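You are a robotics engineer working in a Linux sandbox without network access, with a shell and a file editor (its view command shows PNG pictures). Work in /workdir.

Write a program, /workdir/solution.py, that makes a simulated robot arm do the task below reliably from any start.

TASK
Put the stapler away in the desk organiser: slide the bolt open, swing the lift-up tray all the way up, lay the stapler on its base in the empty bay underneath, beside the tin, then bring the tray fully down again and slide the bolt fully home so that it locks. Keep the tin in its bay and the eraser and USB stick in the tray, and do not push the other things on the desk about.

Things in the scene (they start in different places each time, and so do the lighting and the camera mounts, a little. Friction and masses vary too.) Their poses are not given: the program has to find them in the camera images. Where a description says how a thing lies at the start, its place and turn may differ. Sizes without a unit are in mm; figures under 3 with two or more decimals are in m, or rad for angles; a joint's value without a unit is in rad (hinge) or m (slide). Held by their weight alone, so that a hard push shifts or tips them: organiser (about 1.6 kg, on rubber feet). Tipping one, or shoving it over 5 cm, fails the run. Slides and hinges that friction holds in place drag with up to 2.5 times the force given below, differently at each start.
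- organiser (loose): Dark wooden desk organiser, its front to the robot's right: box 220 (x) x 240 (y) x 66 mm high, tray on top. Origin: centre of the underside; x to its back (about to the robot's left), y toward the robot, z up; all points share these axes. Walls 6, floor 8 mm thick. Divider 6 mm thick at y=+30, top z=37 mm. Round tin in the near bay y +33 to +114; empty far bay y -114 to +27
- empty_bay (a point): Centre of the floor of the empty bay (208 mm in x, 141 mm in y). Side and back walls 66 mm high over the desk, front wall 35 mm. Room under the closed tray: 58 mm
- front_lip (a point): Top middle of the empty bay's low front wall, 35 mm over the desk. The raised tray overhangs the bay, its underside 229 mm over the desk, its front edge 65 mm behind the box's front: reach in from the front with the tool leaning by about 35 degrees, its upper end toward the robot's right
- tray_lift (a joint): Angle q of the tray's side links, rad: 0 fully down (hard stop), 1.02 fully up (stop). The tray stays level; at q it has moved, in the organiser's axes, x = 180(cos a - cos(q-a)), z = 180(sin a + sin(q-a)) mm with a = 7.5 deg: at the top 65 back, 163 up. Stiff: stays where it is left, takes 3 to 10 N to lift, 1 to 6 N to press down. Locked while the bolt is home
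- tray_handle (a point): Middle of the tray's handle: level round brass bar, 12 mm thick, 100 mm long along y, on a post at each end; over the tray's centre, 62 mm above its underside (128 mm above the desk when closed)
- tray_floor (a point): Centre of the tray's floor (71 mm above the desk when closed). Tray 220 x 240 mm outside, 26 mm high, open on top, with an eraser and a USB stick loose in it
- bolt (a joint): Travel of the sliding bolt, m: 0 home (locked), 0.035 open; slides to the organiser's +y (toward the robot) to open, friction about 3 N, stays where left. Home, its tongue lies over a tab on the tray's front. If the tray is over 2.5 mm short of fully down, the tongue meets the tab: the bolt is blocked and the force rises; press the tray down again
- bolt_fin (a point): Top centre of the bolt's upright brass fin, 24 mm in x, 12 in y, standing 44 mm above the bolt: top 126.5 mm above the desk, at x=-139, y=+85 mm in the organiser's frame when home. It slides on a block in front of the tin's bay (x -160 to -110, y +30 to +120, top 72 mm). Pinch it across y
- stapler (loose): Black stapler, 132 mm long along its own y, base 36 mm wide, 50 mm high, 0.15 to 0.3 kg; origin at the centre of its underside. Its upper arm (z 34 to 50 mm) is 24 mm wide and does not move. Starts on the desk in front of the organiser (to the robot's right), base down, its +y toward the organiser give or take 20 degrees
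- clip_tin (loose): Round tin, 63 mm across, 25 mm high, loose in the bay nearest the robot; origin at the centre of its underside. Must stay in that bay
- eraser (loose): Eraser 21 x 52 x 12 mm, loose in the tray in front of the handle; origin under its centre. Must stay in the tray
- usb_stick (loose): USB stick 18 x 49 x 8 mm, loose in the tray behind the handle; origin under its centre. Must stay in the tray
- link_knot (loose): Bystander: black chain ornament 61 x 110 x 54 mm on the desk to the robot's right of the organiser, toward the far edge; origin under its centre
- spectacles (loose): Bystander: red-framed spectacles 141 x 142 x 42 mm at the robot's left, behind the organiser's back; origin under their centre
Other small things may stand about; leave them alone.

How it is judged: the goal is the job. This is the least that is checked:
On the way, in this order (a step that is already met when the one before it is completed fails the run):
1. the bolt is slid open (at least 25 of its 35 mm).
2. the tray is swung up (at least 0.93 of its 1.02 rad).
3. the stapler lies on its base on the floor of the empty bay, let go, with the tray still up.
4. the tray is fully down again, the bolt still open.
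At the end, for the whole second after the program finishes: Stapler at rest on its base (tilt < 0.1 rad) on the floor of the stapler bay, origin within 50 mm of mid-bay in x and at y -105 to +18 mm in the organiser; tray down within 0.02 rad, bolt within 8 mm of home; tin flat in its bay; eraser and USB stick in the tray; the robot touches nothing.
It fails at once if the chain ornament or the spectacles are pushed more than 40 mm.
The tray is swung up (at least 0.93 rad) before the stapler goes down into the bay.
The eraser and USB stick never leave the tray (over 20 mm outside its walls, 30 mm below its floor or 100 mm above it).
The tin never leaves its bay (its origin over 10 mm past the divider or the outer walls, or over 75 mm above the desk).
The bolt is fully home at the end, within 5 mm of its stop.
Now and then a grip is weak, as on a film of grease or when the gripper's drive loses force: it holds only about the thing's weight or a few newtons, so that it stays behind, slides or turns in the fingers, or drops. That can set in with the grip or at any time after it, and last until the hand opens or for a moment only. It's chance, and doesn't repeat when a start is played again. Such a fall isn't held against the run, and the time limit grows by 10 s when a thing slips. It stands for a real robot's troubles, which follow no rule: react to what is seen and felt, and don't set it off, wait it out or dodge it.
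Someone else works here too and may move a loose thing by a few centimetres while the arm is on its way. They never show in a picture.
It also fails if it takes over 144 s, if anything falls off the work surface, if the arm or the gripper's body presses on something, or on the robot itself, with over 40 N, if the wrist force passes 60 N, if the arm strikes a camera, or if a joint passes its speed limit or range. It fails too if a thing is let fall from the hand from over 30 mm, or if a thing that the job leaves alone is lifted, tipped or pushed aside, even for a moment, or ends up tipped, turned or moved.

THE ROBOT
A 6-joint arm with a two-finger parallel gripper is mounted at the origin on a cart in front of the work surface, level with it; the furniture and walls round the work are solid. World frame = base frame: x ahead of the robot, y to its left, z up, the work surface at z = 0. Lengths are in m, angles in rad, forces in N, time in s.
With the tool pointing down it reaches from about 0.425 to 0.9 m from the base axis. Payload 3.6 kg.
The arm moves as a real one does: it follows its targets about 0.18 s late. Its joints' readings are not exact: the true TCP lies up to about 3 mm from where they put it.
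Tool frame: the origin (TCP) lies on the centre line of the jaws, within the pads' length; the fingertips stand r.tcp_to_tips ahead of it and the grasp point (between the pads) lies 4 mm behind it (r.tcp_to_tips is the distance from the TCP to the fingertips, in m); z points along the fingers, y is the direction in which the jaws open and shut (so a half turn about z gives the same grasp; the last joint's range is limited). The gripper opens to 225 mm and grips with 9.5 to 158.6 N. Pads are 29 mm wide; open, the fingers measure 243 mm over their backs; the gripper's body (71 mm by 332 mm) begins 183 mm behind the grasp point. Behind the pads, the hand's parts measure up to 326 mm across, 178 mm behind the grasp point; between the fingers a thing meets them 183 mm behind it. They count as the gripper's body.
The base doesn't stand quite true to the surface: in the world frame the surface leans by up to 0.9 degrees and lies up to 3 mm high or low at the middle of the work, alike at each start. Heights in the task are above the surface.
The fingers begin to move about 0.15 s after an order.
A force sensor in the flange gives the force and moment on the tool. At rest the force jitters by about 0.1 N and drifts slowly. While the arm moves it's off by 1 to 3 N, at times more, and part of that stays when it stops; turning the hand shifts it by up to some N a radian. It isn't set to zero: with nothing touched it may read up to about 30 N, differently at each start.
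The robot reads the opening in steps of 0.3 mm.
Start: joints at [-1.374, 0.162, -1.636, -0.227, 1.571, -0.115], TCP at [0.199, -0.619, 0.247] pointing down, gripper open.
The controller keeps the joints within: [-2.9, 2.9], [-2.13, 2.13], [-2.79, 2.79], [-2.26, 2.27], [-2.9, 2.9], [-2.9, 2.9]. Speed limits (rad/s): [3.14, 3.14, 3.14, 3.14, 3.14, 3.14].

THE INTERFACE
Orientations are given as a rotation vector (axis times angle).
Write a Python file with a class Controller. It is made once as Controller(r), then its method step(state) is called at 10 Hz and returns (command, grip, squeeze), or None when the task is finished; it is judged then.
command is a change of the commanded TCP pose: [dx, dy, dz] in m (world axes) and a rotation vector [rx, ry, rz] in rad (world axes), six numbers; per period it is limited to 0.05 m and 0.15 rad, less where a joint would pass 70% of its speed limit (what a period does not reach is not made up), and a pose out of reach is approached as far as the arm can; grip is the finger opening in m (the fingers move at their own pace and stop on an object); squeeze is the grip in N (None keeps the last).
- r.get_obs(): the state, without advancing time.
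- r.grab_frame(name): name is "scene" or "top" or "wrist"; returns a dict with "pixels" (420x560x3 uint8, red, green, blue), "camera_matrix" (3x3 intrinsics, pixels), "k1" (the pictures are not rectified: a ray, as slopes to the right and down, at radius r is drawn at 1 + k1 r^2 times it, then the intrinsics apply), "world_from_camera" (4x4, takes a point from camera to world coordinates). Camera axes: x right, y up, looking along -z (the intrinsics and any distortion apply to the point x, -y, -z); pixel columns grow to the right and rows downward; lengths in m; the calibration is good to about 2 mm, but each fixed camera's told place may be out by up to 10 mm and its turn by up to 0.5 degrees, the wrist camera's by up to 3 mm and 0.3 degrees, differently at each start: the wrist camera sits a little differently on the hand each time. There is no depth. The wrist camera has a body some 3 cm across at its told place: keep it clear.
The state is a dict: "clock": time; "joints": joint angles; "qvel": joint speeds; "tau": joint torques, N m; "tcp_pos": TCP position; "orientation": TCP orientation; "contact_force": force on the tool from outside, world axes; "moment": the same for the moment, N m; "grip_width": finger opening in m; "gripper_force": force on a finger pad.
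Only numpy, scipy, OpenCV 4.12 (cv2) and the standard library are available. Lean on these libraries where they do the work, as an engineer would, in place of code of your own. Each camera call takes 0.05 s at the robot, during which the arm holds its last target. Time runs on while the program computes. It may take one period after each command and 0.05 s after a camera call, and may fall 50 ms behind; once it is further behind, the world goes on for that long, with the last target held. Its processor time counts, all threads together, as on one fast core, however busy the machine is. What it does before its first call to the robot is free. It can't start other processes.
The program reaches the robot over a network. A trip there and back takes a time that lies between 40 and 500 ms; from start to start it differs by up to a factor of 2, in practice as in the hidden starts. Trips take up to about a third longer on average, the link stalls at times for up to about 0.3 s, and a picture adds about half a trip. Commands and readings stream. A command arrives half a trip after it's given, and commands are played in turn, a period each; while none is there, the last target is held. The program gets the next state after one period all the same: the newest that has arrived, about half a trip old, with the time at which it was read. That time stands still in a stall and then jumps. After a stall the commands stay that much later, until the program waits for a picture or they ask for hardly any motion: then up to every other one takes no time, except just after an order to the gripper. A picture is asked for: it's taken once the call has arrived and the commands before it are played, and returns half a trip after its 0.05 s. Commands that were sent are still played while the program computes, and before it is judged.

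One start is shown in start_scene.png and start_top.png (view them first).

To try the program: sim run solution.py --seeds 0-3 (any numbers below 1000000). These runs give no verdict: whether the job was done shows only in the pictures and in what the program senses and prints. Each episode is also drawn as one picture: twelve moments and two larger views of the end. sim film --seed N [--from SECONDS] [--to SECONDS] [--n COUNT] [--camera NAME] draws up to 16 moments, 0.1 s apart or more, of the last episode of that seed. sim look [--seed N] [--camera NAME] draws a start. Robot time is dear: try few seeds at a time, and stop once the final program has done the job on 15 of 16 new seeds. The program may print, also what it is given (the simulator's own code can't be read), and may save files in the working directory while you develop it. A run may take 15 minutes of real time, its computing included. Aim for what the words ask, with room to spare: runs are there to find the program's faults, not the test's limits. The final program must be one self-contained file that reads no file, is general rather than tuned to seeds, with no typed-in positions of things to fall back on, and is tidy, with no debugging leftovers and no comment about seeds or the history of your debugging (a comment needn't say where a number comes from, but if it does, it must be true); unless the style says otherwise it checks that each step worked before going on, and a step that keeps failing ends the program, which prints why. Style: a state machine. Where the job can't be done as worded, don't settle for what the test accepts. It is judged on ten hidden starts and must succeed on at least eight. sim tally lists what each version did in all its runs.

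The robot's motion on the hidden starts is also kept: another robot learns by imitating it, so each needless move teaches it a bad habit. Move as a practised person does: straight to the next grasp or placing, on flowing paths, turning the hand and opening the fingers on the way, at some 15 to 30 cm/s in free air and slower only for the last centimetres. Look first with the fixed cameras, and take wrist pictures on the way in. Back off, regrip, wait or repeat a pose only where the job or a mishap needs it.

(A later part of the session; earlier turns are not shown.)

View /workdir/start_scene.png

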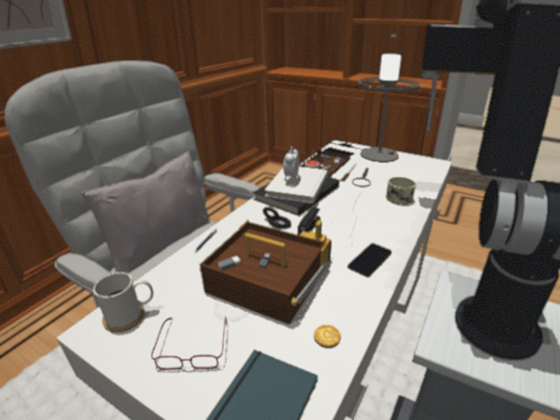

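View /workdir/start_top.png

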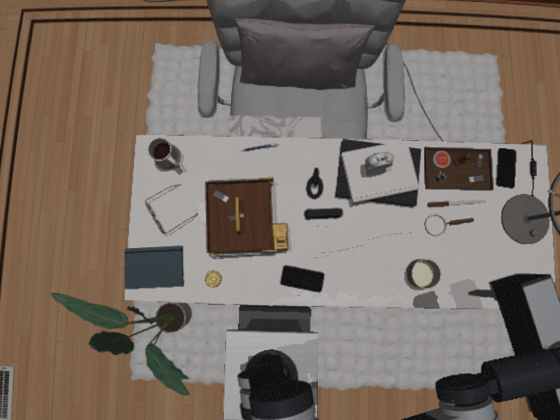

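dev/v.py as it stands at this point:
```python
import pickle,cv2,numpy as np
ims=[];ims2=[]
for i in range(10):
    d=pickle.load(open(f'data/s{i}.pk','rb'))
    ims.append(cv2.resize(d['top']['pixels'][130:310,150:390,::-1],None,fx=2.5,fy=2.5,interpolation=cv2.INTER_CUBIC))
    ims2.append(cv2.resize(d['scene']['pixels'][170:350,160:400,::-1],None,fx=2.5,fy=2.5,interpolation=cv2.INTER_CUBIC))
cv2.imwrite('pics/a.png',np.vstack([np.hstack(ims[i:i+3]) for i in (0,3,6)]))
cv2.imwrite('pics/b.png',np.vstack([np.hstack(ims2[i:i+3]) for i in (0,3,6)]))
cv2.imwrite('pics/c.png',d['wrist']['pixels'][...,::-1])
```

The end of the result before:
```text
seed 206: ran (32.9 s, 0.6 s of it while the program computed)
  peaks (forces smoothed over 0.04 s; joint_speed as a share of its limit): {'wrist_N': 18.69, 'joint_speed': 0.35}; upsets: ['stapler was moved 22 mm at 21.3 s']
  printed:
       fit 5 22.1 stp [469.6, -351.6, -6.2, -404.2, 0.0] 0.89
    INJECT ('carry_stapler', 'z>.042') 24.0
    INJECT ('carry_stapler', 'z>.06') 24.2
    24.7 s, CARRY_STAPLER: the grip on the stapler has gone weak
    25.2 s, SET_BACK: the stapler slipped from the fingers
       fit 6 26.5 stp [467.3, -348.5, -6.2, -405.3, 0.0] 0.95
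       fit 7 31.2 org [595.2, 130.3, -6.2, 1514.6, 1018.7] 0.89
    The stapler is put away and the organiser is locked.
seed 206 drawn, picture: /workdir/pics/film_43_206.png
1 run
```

```bash
cd /workdir; sim run solution.py --seeds 300-307 | grep -v "drawn\|printed:"
```

```text
seed 300: ran (50.88 s, 0.43 s of it while the program computed)
  peaks (forces smoothed over 0.04 s; joint_speed as a share of its limit): {'wrist_N': 29.79, 'joint_speed': 0.33}; upsets: ['stapler was moved 15 mm at 20.7 s']
    The stapler is put away and the organiser is locked.
seed 301: ran (44.83 s, 0.49 s of it while the program computed)
  peaks (forces smoothed over 0.04 s; joint_speed as a share of its limit): {'wrist_N': 32.1, 'joint_speed': 0.34}; upsets: ['stapler was moved 23 mm at 2.2 s']
    The stapler is put away and the organiser is locked.
seed 302: ran (48.19 s, 0.61 s of it while the program computed)
  peaks (forces smoothed over 0.04 s; joint_speed as a share of its limit): {'wrist_N': 28.45, 'joint_speed': 0.34}; upsets: ['stapler was moved 35 mm at 2.9 s']
    The stapler is put away and the organiser is locked.
seed 303: ran (52.04 s, 0.44 s of it while the program computed)
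  peaks (forces smoothed over 0.04 s; joint_speed as a share of its limit): {'wrist_N': 29.27, 'joint_speed': 0.34}
    The stapler is put away and the organiser is locked.
seed 304: ran (52.6 s, 0.62 s of it while the program computed)
  peaks (forces smoothed over 0.04 s; joint_speed as a share of its limit): {'wrist_N': 35.47, 'joint_speed': 0.33}
    The stapler is put away and the organiser is locked.
seed 305: ran (47.08 s, 0.49 s of it while the program computed)
  peaks (forces smoothed over 0.04 s; joint_speed as a share of its limit): {'wrist_N': 27.29, 'joint_speed': 0.34}; upsets: ['stapler was moved 32 mm at 2.2 s']
    The stapler is put away and the organiser is locked.
seed 306: ran (47.06 s, 0.45 s of it while the program computed)
  peaks (forces smoothed over 0.04 s; joint_speed as a share of its limit): {'wrist_N': 36.11, 'joint_speed': 0.34}; upsets: ['stapler was moved 31 mm at 2.4 s']
    The stapler is put away and the organiser is locked.
seed 307: ran (48.85 s, 0.53 s of it while the program computed)
  peaks (forces smoothed over 0.04 s; joint_speed as a share of its limit): {'wrist_N': 25.22, 'joint_speed': 0.34}
    The stapler is put away and the organiser is locked.
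8 run
```

```bash
cd /workdir; sim run solution.py --seeds 308-315 | grep -v "drawn\|printed:"; sim tally | tail -1; ls pics | grep -E "_3[01][0-9]\.png"
```

```text
seed 308: ran (46.12 s, 0.53 s of it while the program computed)
  peaks (forces smoothed over 0.04 s; joint_speed as a share of its limit): {'wrist_N': 30.15, 'joint_speed': 0.34}; upsets: ['stapler was moved 21 mm at 2.6 s']
    The stapler is put away and the organiser is locked.
seed 309: ran (62.94 s, 0.83 s of it while the program computed)
  peaks (forces smoothed over 0.04 s; joint_speed as a share of its limit): {'wrist_N': 28.58, 'joint_speed': 0.34}
    10.0 s, OPEN_BOLT: the organiser cannot be made out in the wrist picture
    15.4 s, OPEN_BOLT: the organiser cannot be made out in the wrist picture
    The stapler is put away and the organiser is locked.
seed 310: ran (52.7 s, 0.55 s of it while the program computed)
  peaks (forces smoothed over 0.04 s; joint_speed as a share of its limit): {'wrist_N': 30.18, 'joint_speed': 0.34}
    The stapler is put away and the organiser is locked.
seed 311: ran (49.0 s, 0.4 s of it while the program computed)
  peaks (forces smoothed over 0.04 s; joint_speed as a share of its limit): {'wrist_N': 32.4, 'joint_speed': 0.33}
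    The stapler is put away and the organiser is locked.
seed 312: ran (45.68 s, 0.4 s of it while the program computed)
  peaks (forces smoothed over 0.04 s; joint_speed as a share of its limit): {'wrist_N': 27.15, 'joint_speed': 0.37}; upsets: ['stapler was moved 31 mm at 2.5 s']
    The stapler is put away and the organiser is locked.
seed 313: ran (47.28 s, 0.47 s of it while the program computed)
  peaks (forces smoothed over 0.04 s; joint_speed as a share of its limit): {'wrist_N': 25.25, 'joint_speed': 0.35}; upsets: ['stapler was moved 16 mm at 2.3 s']
    The stapler is put away and the organiser is locked.
seed 314: ran (49.23 s, 0.57 s of it while the program computed)
  peaks (forces smoothed over 0.04 s; joint_speed as a share of its limit): {'wrist_N': 31.93, 'joint_speed': 0.35}; upsets: ['stapler was moved 18 mm at 2.8 s']
    The stapler is put away and the organiser is locked.
seed 315: ran (51.58 s, 0.62 s of it while the program computed)
  peaks (forces smoothed over 0.04 s; joint_speed as a share of its limit): {'wrist_N': 28.84, 'joint_speed': 0.33}
    The stapler is put away and the organiser is locked.
8 run
version 25, solution.py as it stands: 16 runs, on seeds 300-315; peak wrist force 36 N, highest fall 1 mm, largest shift of a thing to be left alone 0 mm
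film_51_300.png
film_51_301.png
film_51_302.png
film_51_303.png
film_51_304.png
film_51_305.png
film_51_306.png
film_51_307.png
film_59_308.png
film_59_309.png
film_59_310.png
film_59_311.png
film_59_312.png
film_59_313.png
film_59_314.png
film_59_315.png
```

```bash
cd /workdir; python3 - <<'E'
import cv2,glob,numpy as np
fs=sorted(glob.glob('pics/film_5[19]_3??.png'),key=lambda f:f[-7:]); ims=[]
for f in fs:
    im=cv2.imread(f)[675+60:675+360,40:500].copy(); cv2.putText(im,f[-7:-4],(5,22),0,.7,(0,0,255),2); ims.append(im)
cv2.imwrite('pics/a.png',np.vstack([np.hstack(ims[i:i+4]) for i in range(0,16,4)]))
E
i=0; for p in 300:50.88 301:44.83 302:48.19 303:52.04 304:52.6 305:47.08 306:47.06 307:48.85 308:46.12 309:62.94 310:52.7 311:49.0 312:45.68 313:47.28 314:49.23 315:51.58; do s=${p%:*}; T=${p#*:}; a=$(python3 -c "print(round($T-20.3,1))"); b=$(python3 -c "print(round($T-17.3,1))"); sim film --seed $s --from $a --to $b --n 4 --camera wrist; done | awk '{print $2}' > data/parts.txt
python3 - <<'E'
import cv2,numpy as np
ims=[cv2.imread(f.strip()) for f in open('/workdir/data/parts.txt')]; print(ims[0].shape)
ims=[cv2.resize(i,(900,int(900*i.shape[0]/i.shape[1])),interpolation=cv2.INTER_AREA) for i in ims]
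if ims[0].shape[0]>300:
    h=ims[0].shape[0]//2; ims=[cv2.resize(np.hstack([i[:h],i[h:2*h]]),(1000,int(1000*h/1800)),interpolation=cv2.INTER_AREA) for i in ims]
cv2.imwrite('/workdir/pics/b.png',np.vstack([np.hstack(ims[i:i+2]) for i in range(0,16,2)]))
E
```

View /workdir/pics/a.png

View /workdir/pics/b.png

```text
(900, 1200, 3)
```

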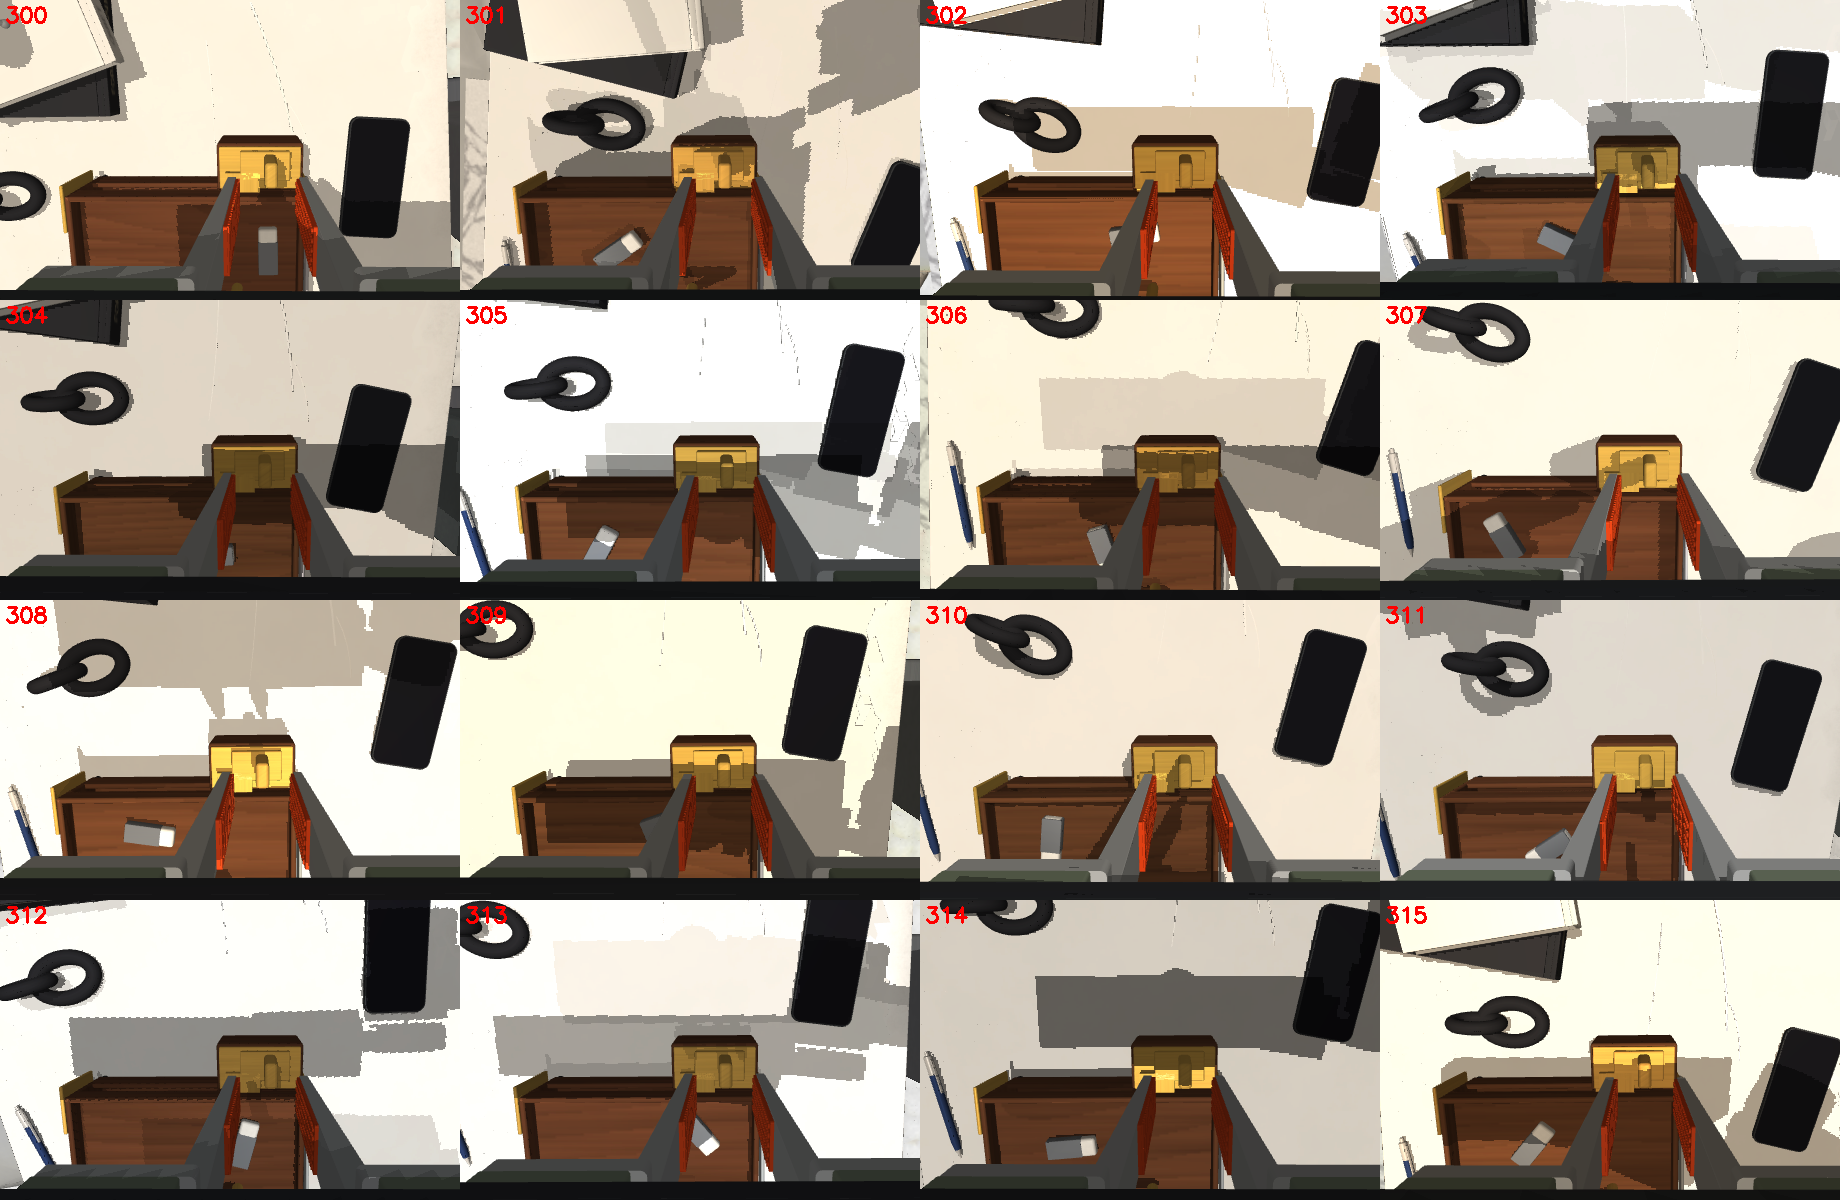

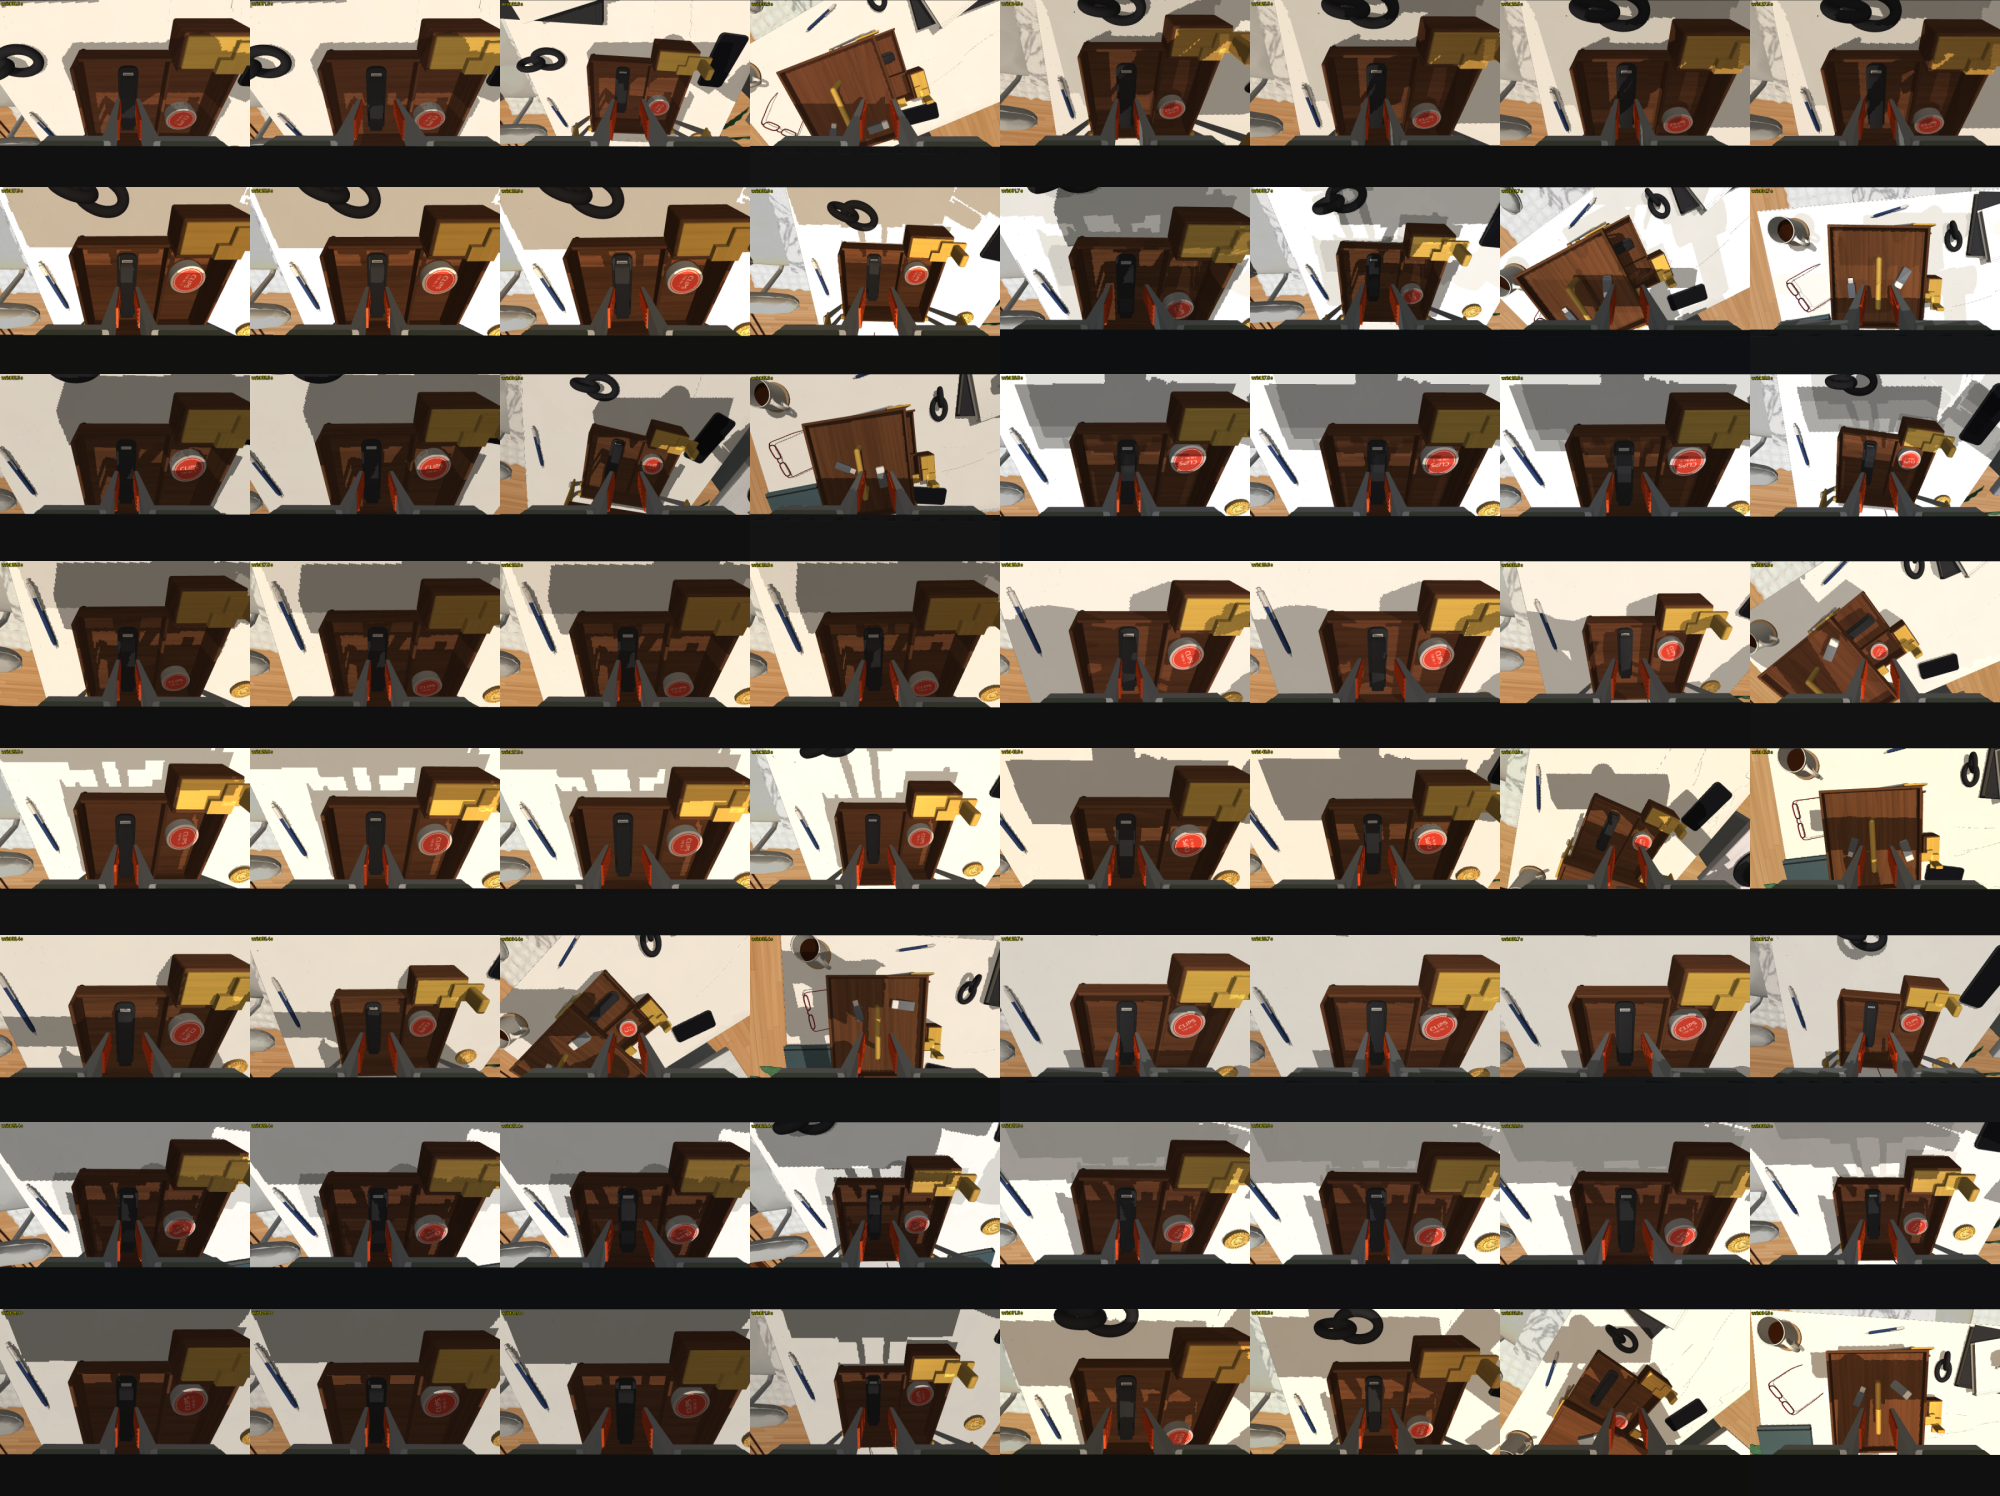

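```bash
cd /workdir; cp "$(sim film --seed 309 --from 9.7 --to 20.5 --n 4 --camera wrist | awk '{print $2}')" pics/a.png; awk 'length>120' solution.py; grep -n -i "seed\|open(\|debug\|print(" solution.py; wc -l solution.py; sim tally | tail -1
```

View /workdir/pics/a.png

```text
427:                print(f"{self.obs['clock']:.1f} s, {state.name}: {setback}")
429:                    print(f"Giving up: {state.name} failed {MAX_TRIES} times.")
432:        print("The stapler is put away and the organiser is locked.")
806 solution.py
version 25, solution.py as it stands: 16 runs, on seeds 300-315; peak wrist force 36 N, highest fall 1 mm, largest shift of a thing to be left alone 0 mm
```

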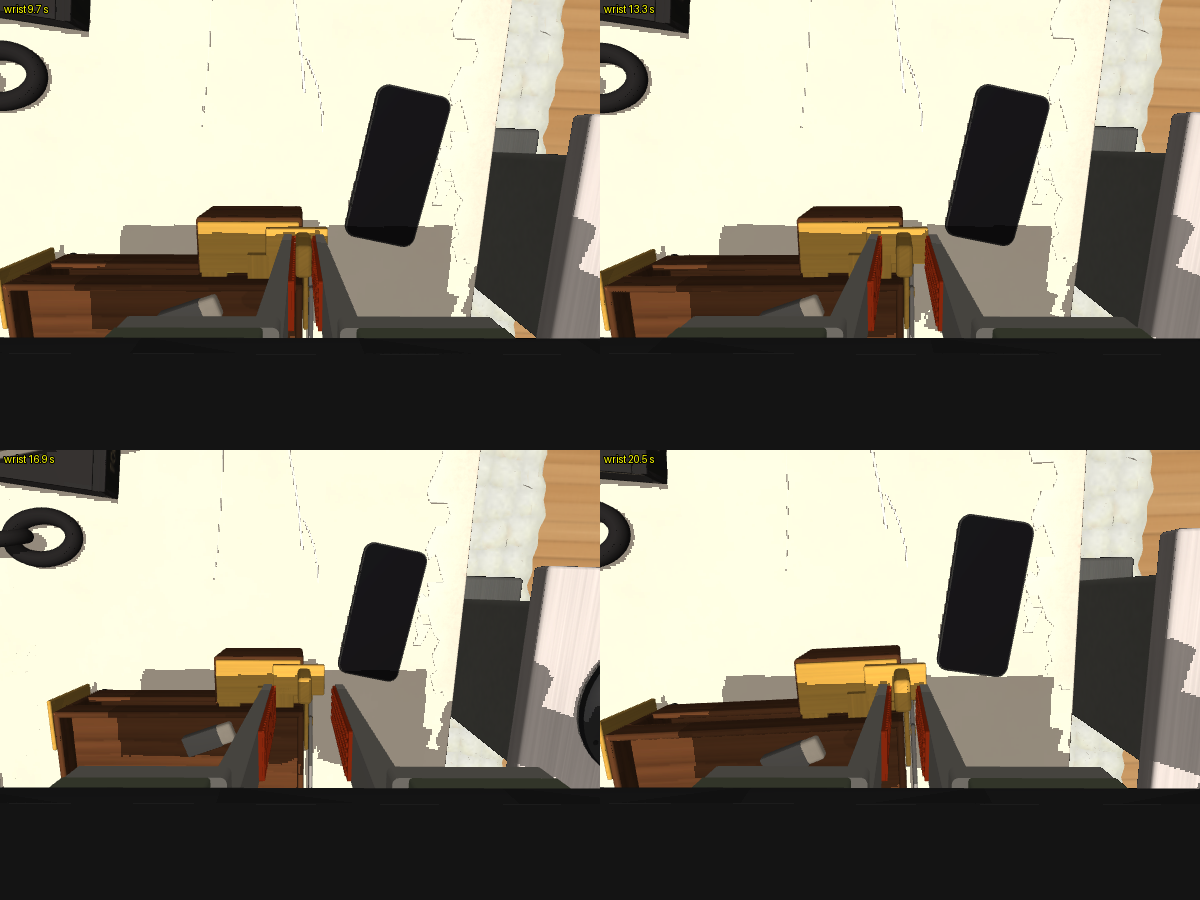

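```bash
cd /workdir && cat dev/p1.py dev/p2.py | cmp - solution.py && python3 -m py_compile solution.py && wc -l solution.py && sim tally | tail -25
```

```text
806 solution.py
versions 1-13: 22 runs
version 14, dev/r_4.py: 1 runs, on seeds 4; peak wrist force 62 N, highest fall 18 mm, largest shift of a thing to be left alone 0 mm
version 15, dev/r_9.py: 1 runs, on seeds 9; peak wrist force 31 N, highest fall 49 mm, largest shift of a thing to be left alone 0 mm
version 16, dev/r_4.py: 1 runs, on seeds 4; peak wrist force 31 N, highest fall 24 mm, largest shift of a thing to be left alone 0 mm
version 17, dev/r_7.py: 1 runs, on seeds 7; peak wrist force 31 N, highest fall 26 mm, largest shift of a thing to be left alone 0 mm
version 18, solution.py: 4 runs, on seeds 100-103; peak wrist force 32 N, highest fall 1 mm, largest shift of a thing to be left alone 0 mm
version 19, dev/r_103.py: 1 runs, on seeds 103; peak wrist force 24 N, highest fall 1 mm, largest shift of a thing to be left alone 0 mm
version 20, dev/r_103.py: 1 runs, on seeds 103; peak wrist force 24 N, highest fall 0 mm, largest shift of a thing to be left alone 0 mm
version 21, solution.py: 8 runs, on seeds 200-207; peak wrist force 63 N, highest fall 1 mm, largest shift of a thing to be left alone 0 mm
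version 22, dev/r_202.py: 1 runs, on seeds 202; peak wrist force 20 N, highest fall 0 mm, largest shift of a thing to be left alone 0 mm
version 23, dev/r_206.py: 1 runs, on seeds 206; peak wrist force 20 N, highest fall 0 mm, largest shift of a thing to be left alone 0 mm
version 24, dev/r_206.py: 1 runs, on seeds 206; peak wrist force 19 N, highest fall 0 mm, largest shift of a thing to be left alone 0 mm
version 25, solution.py as it stands: 16 runs, on seeds 300-315; peak wrist force 36 N, highest fall 1 mm, largest shift of a thing to be left alone 0 mm
```

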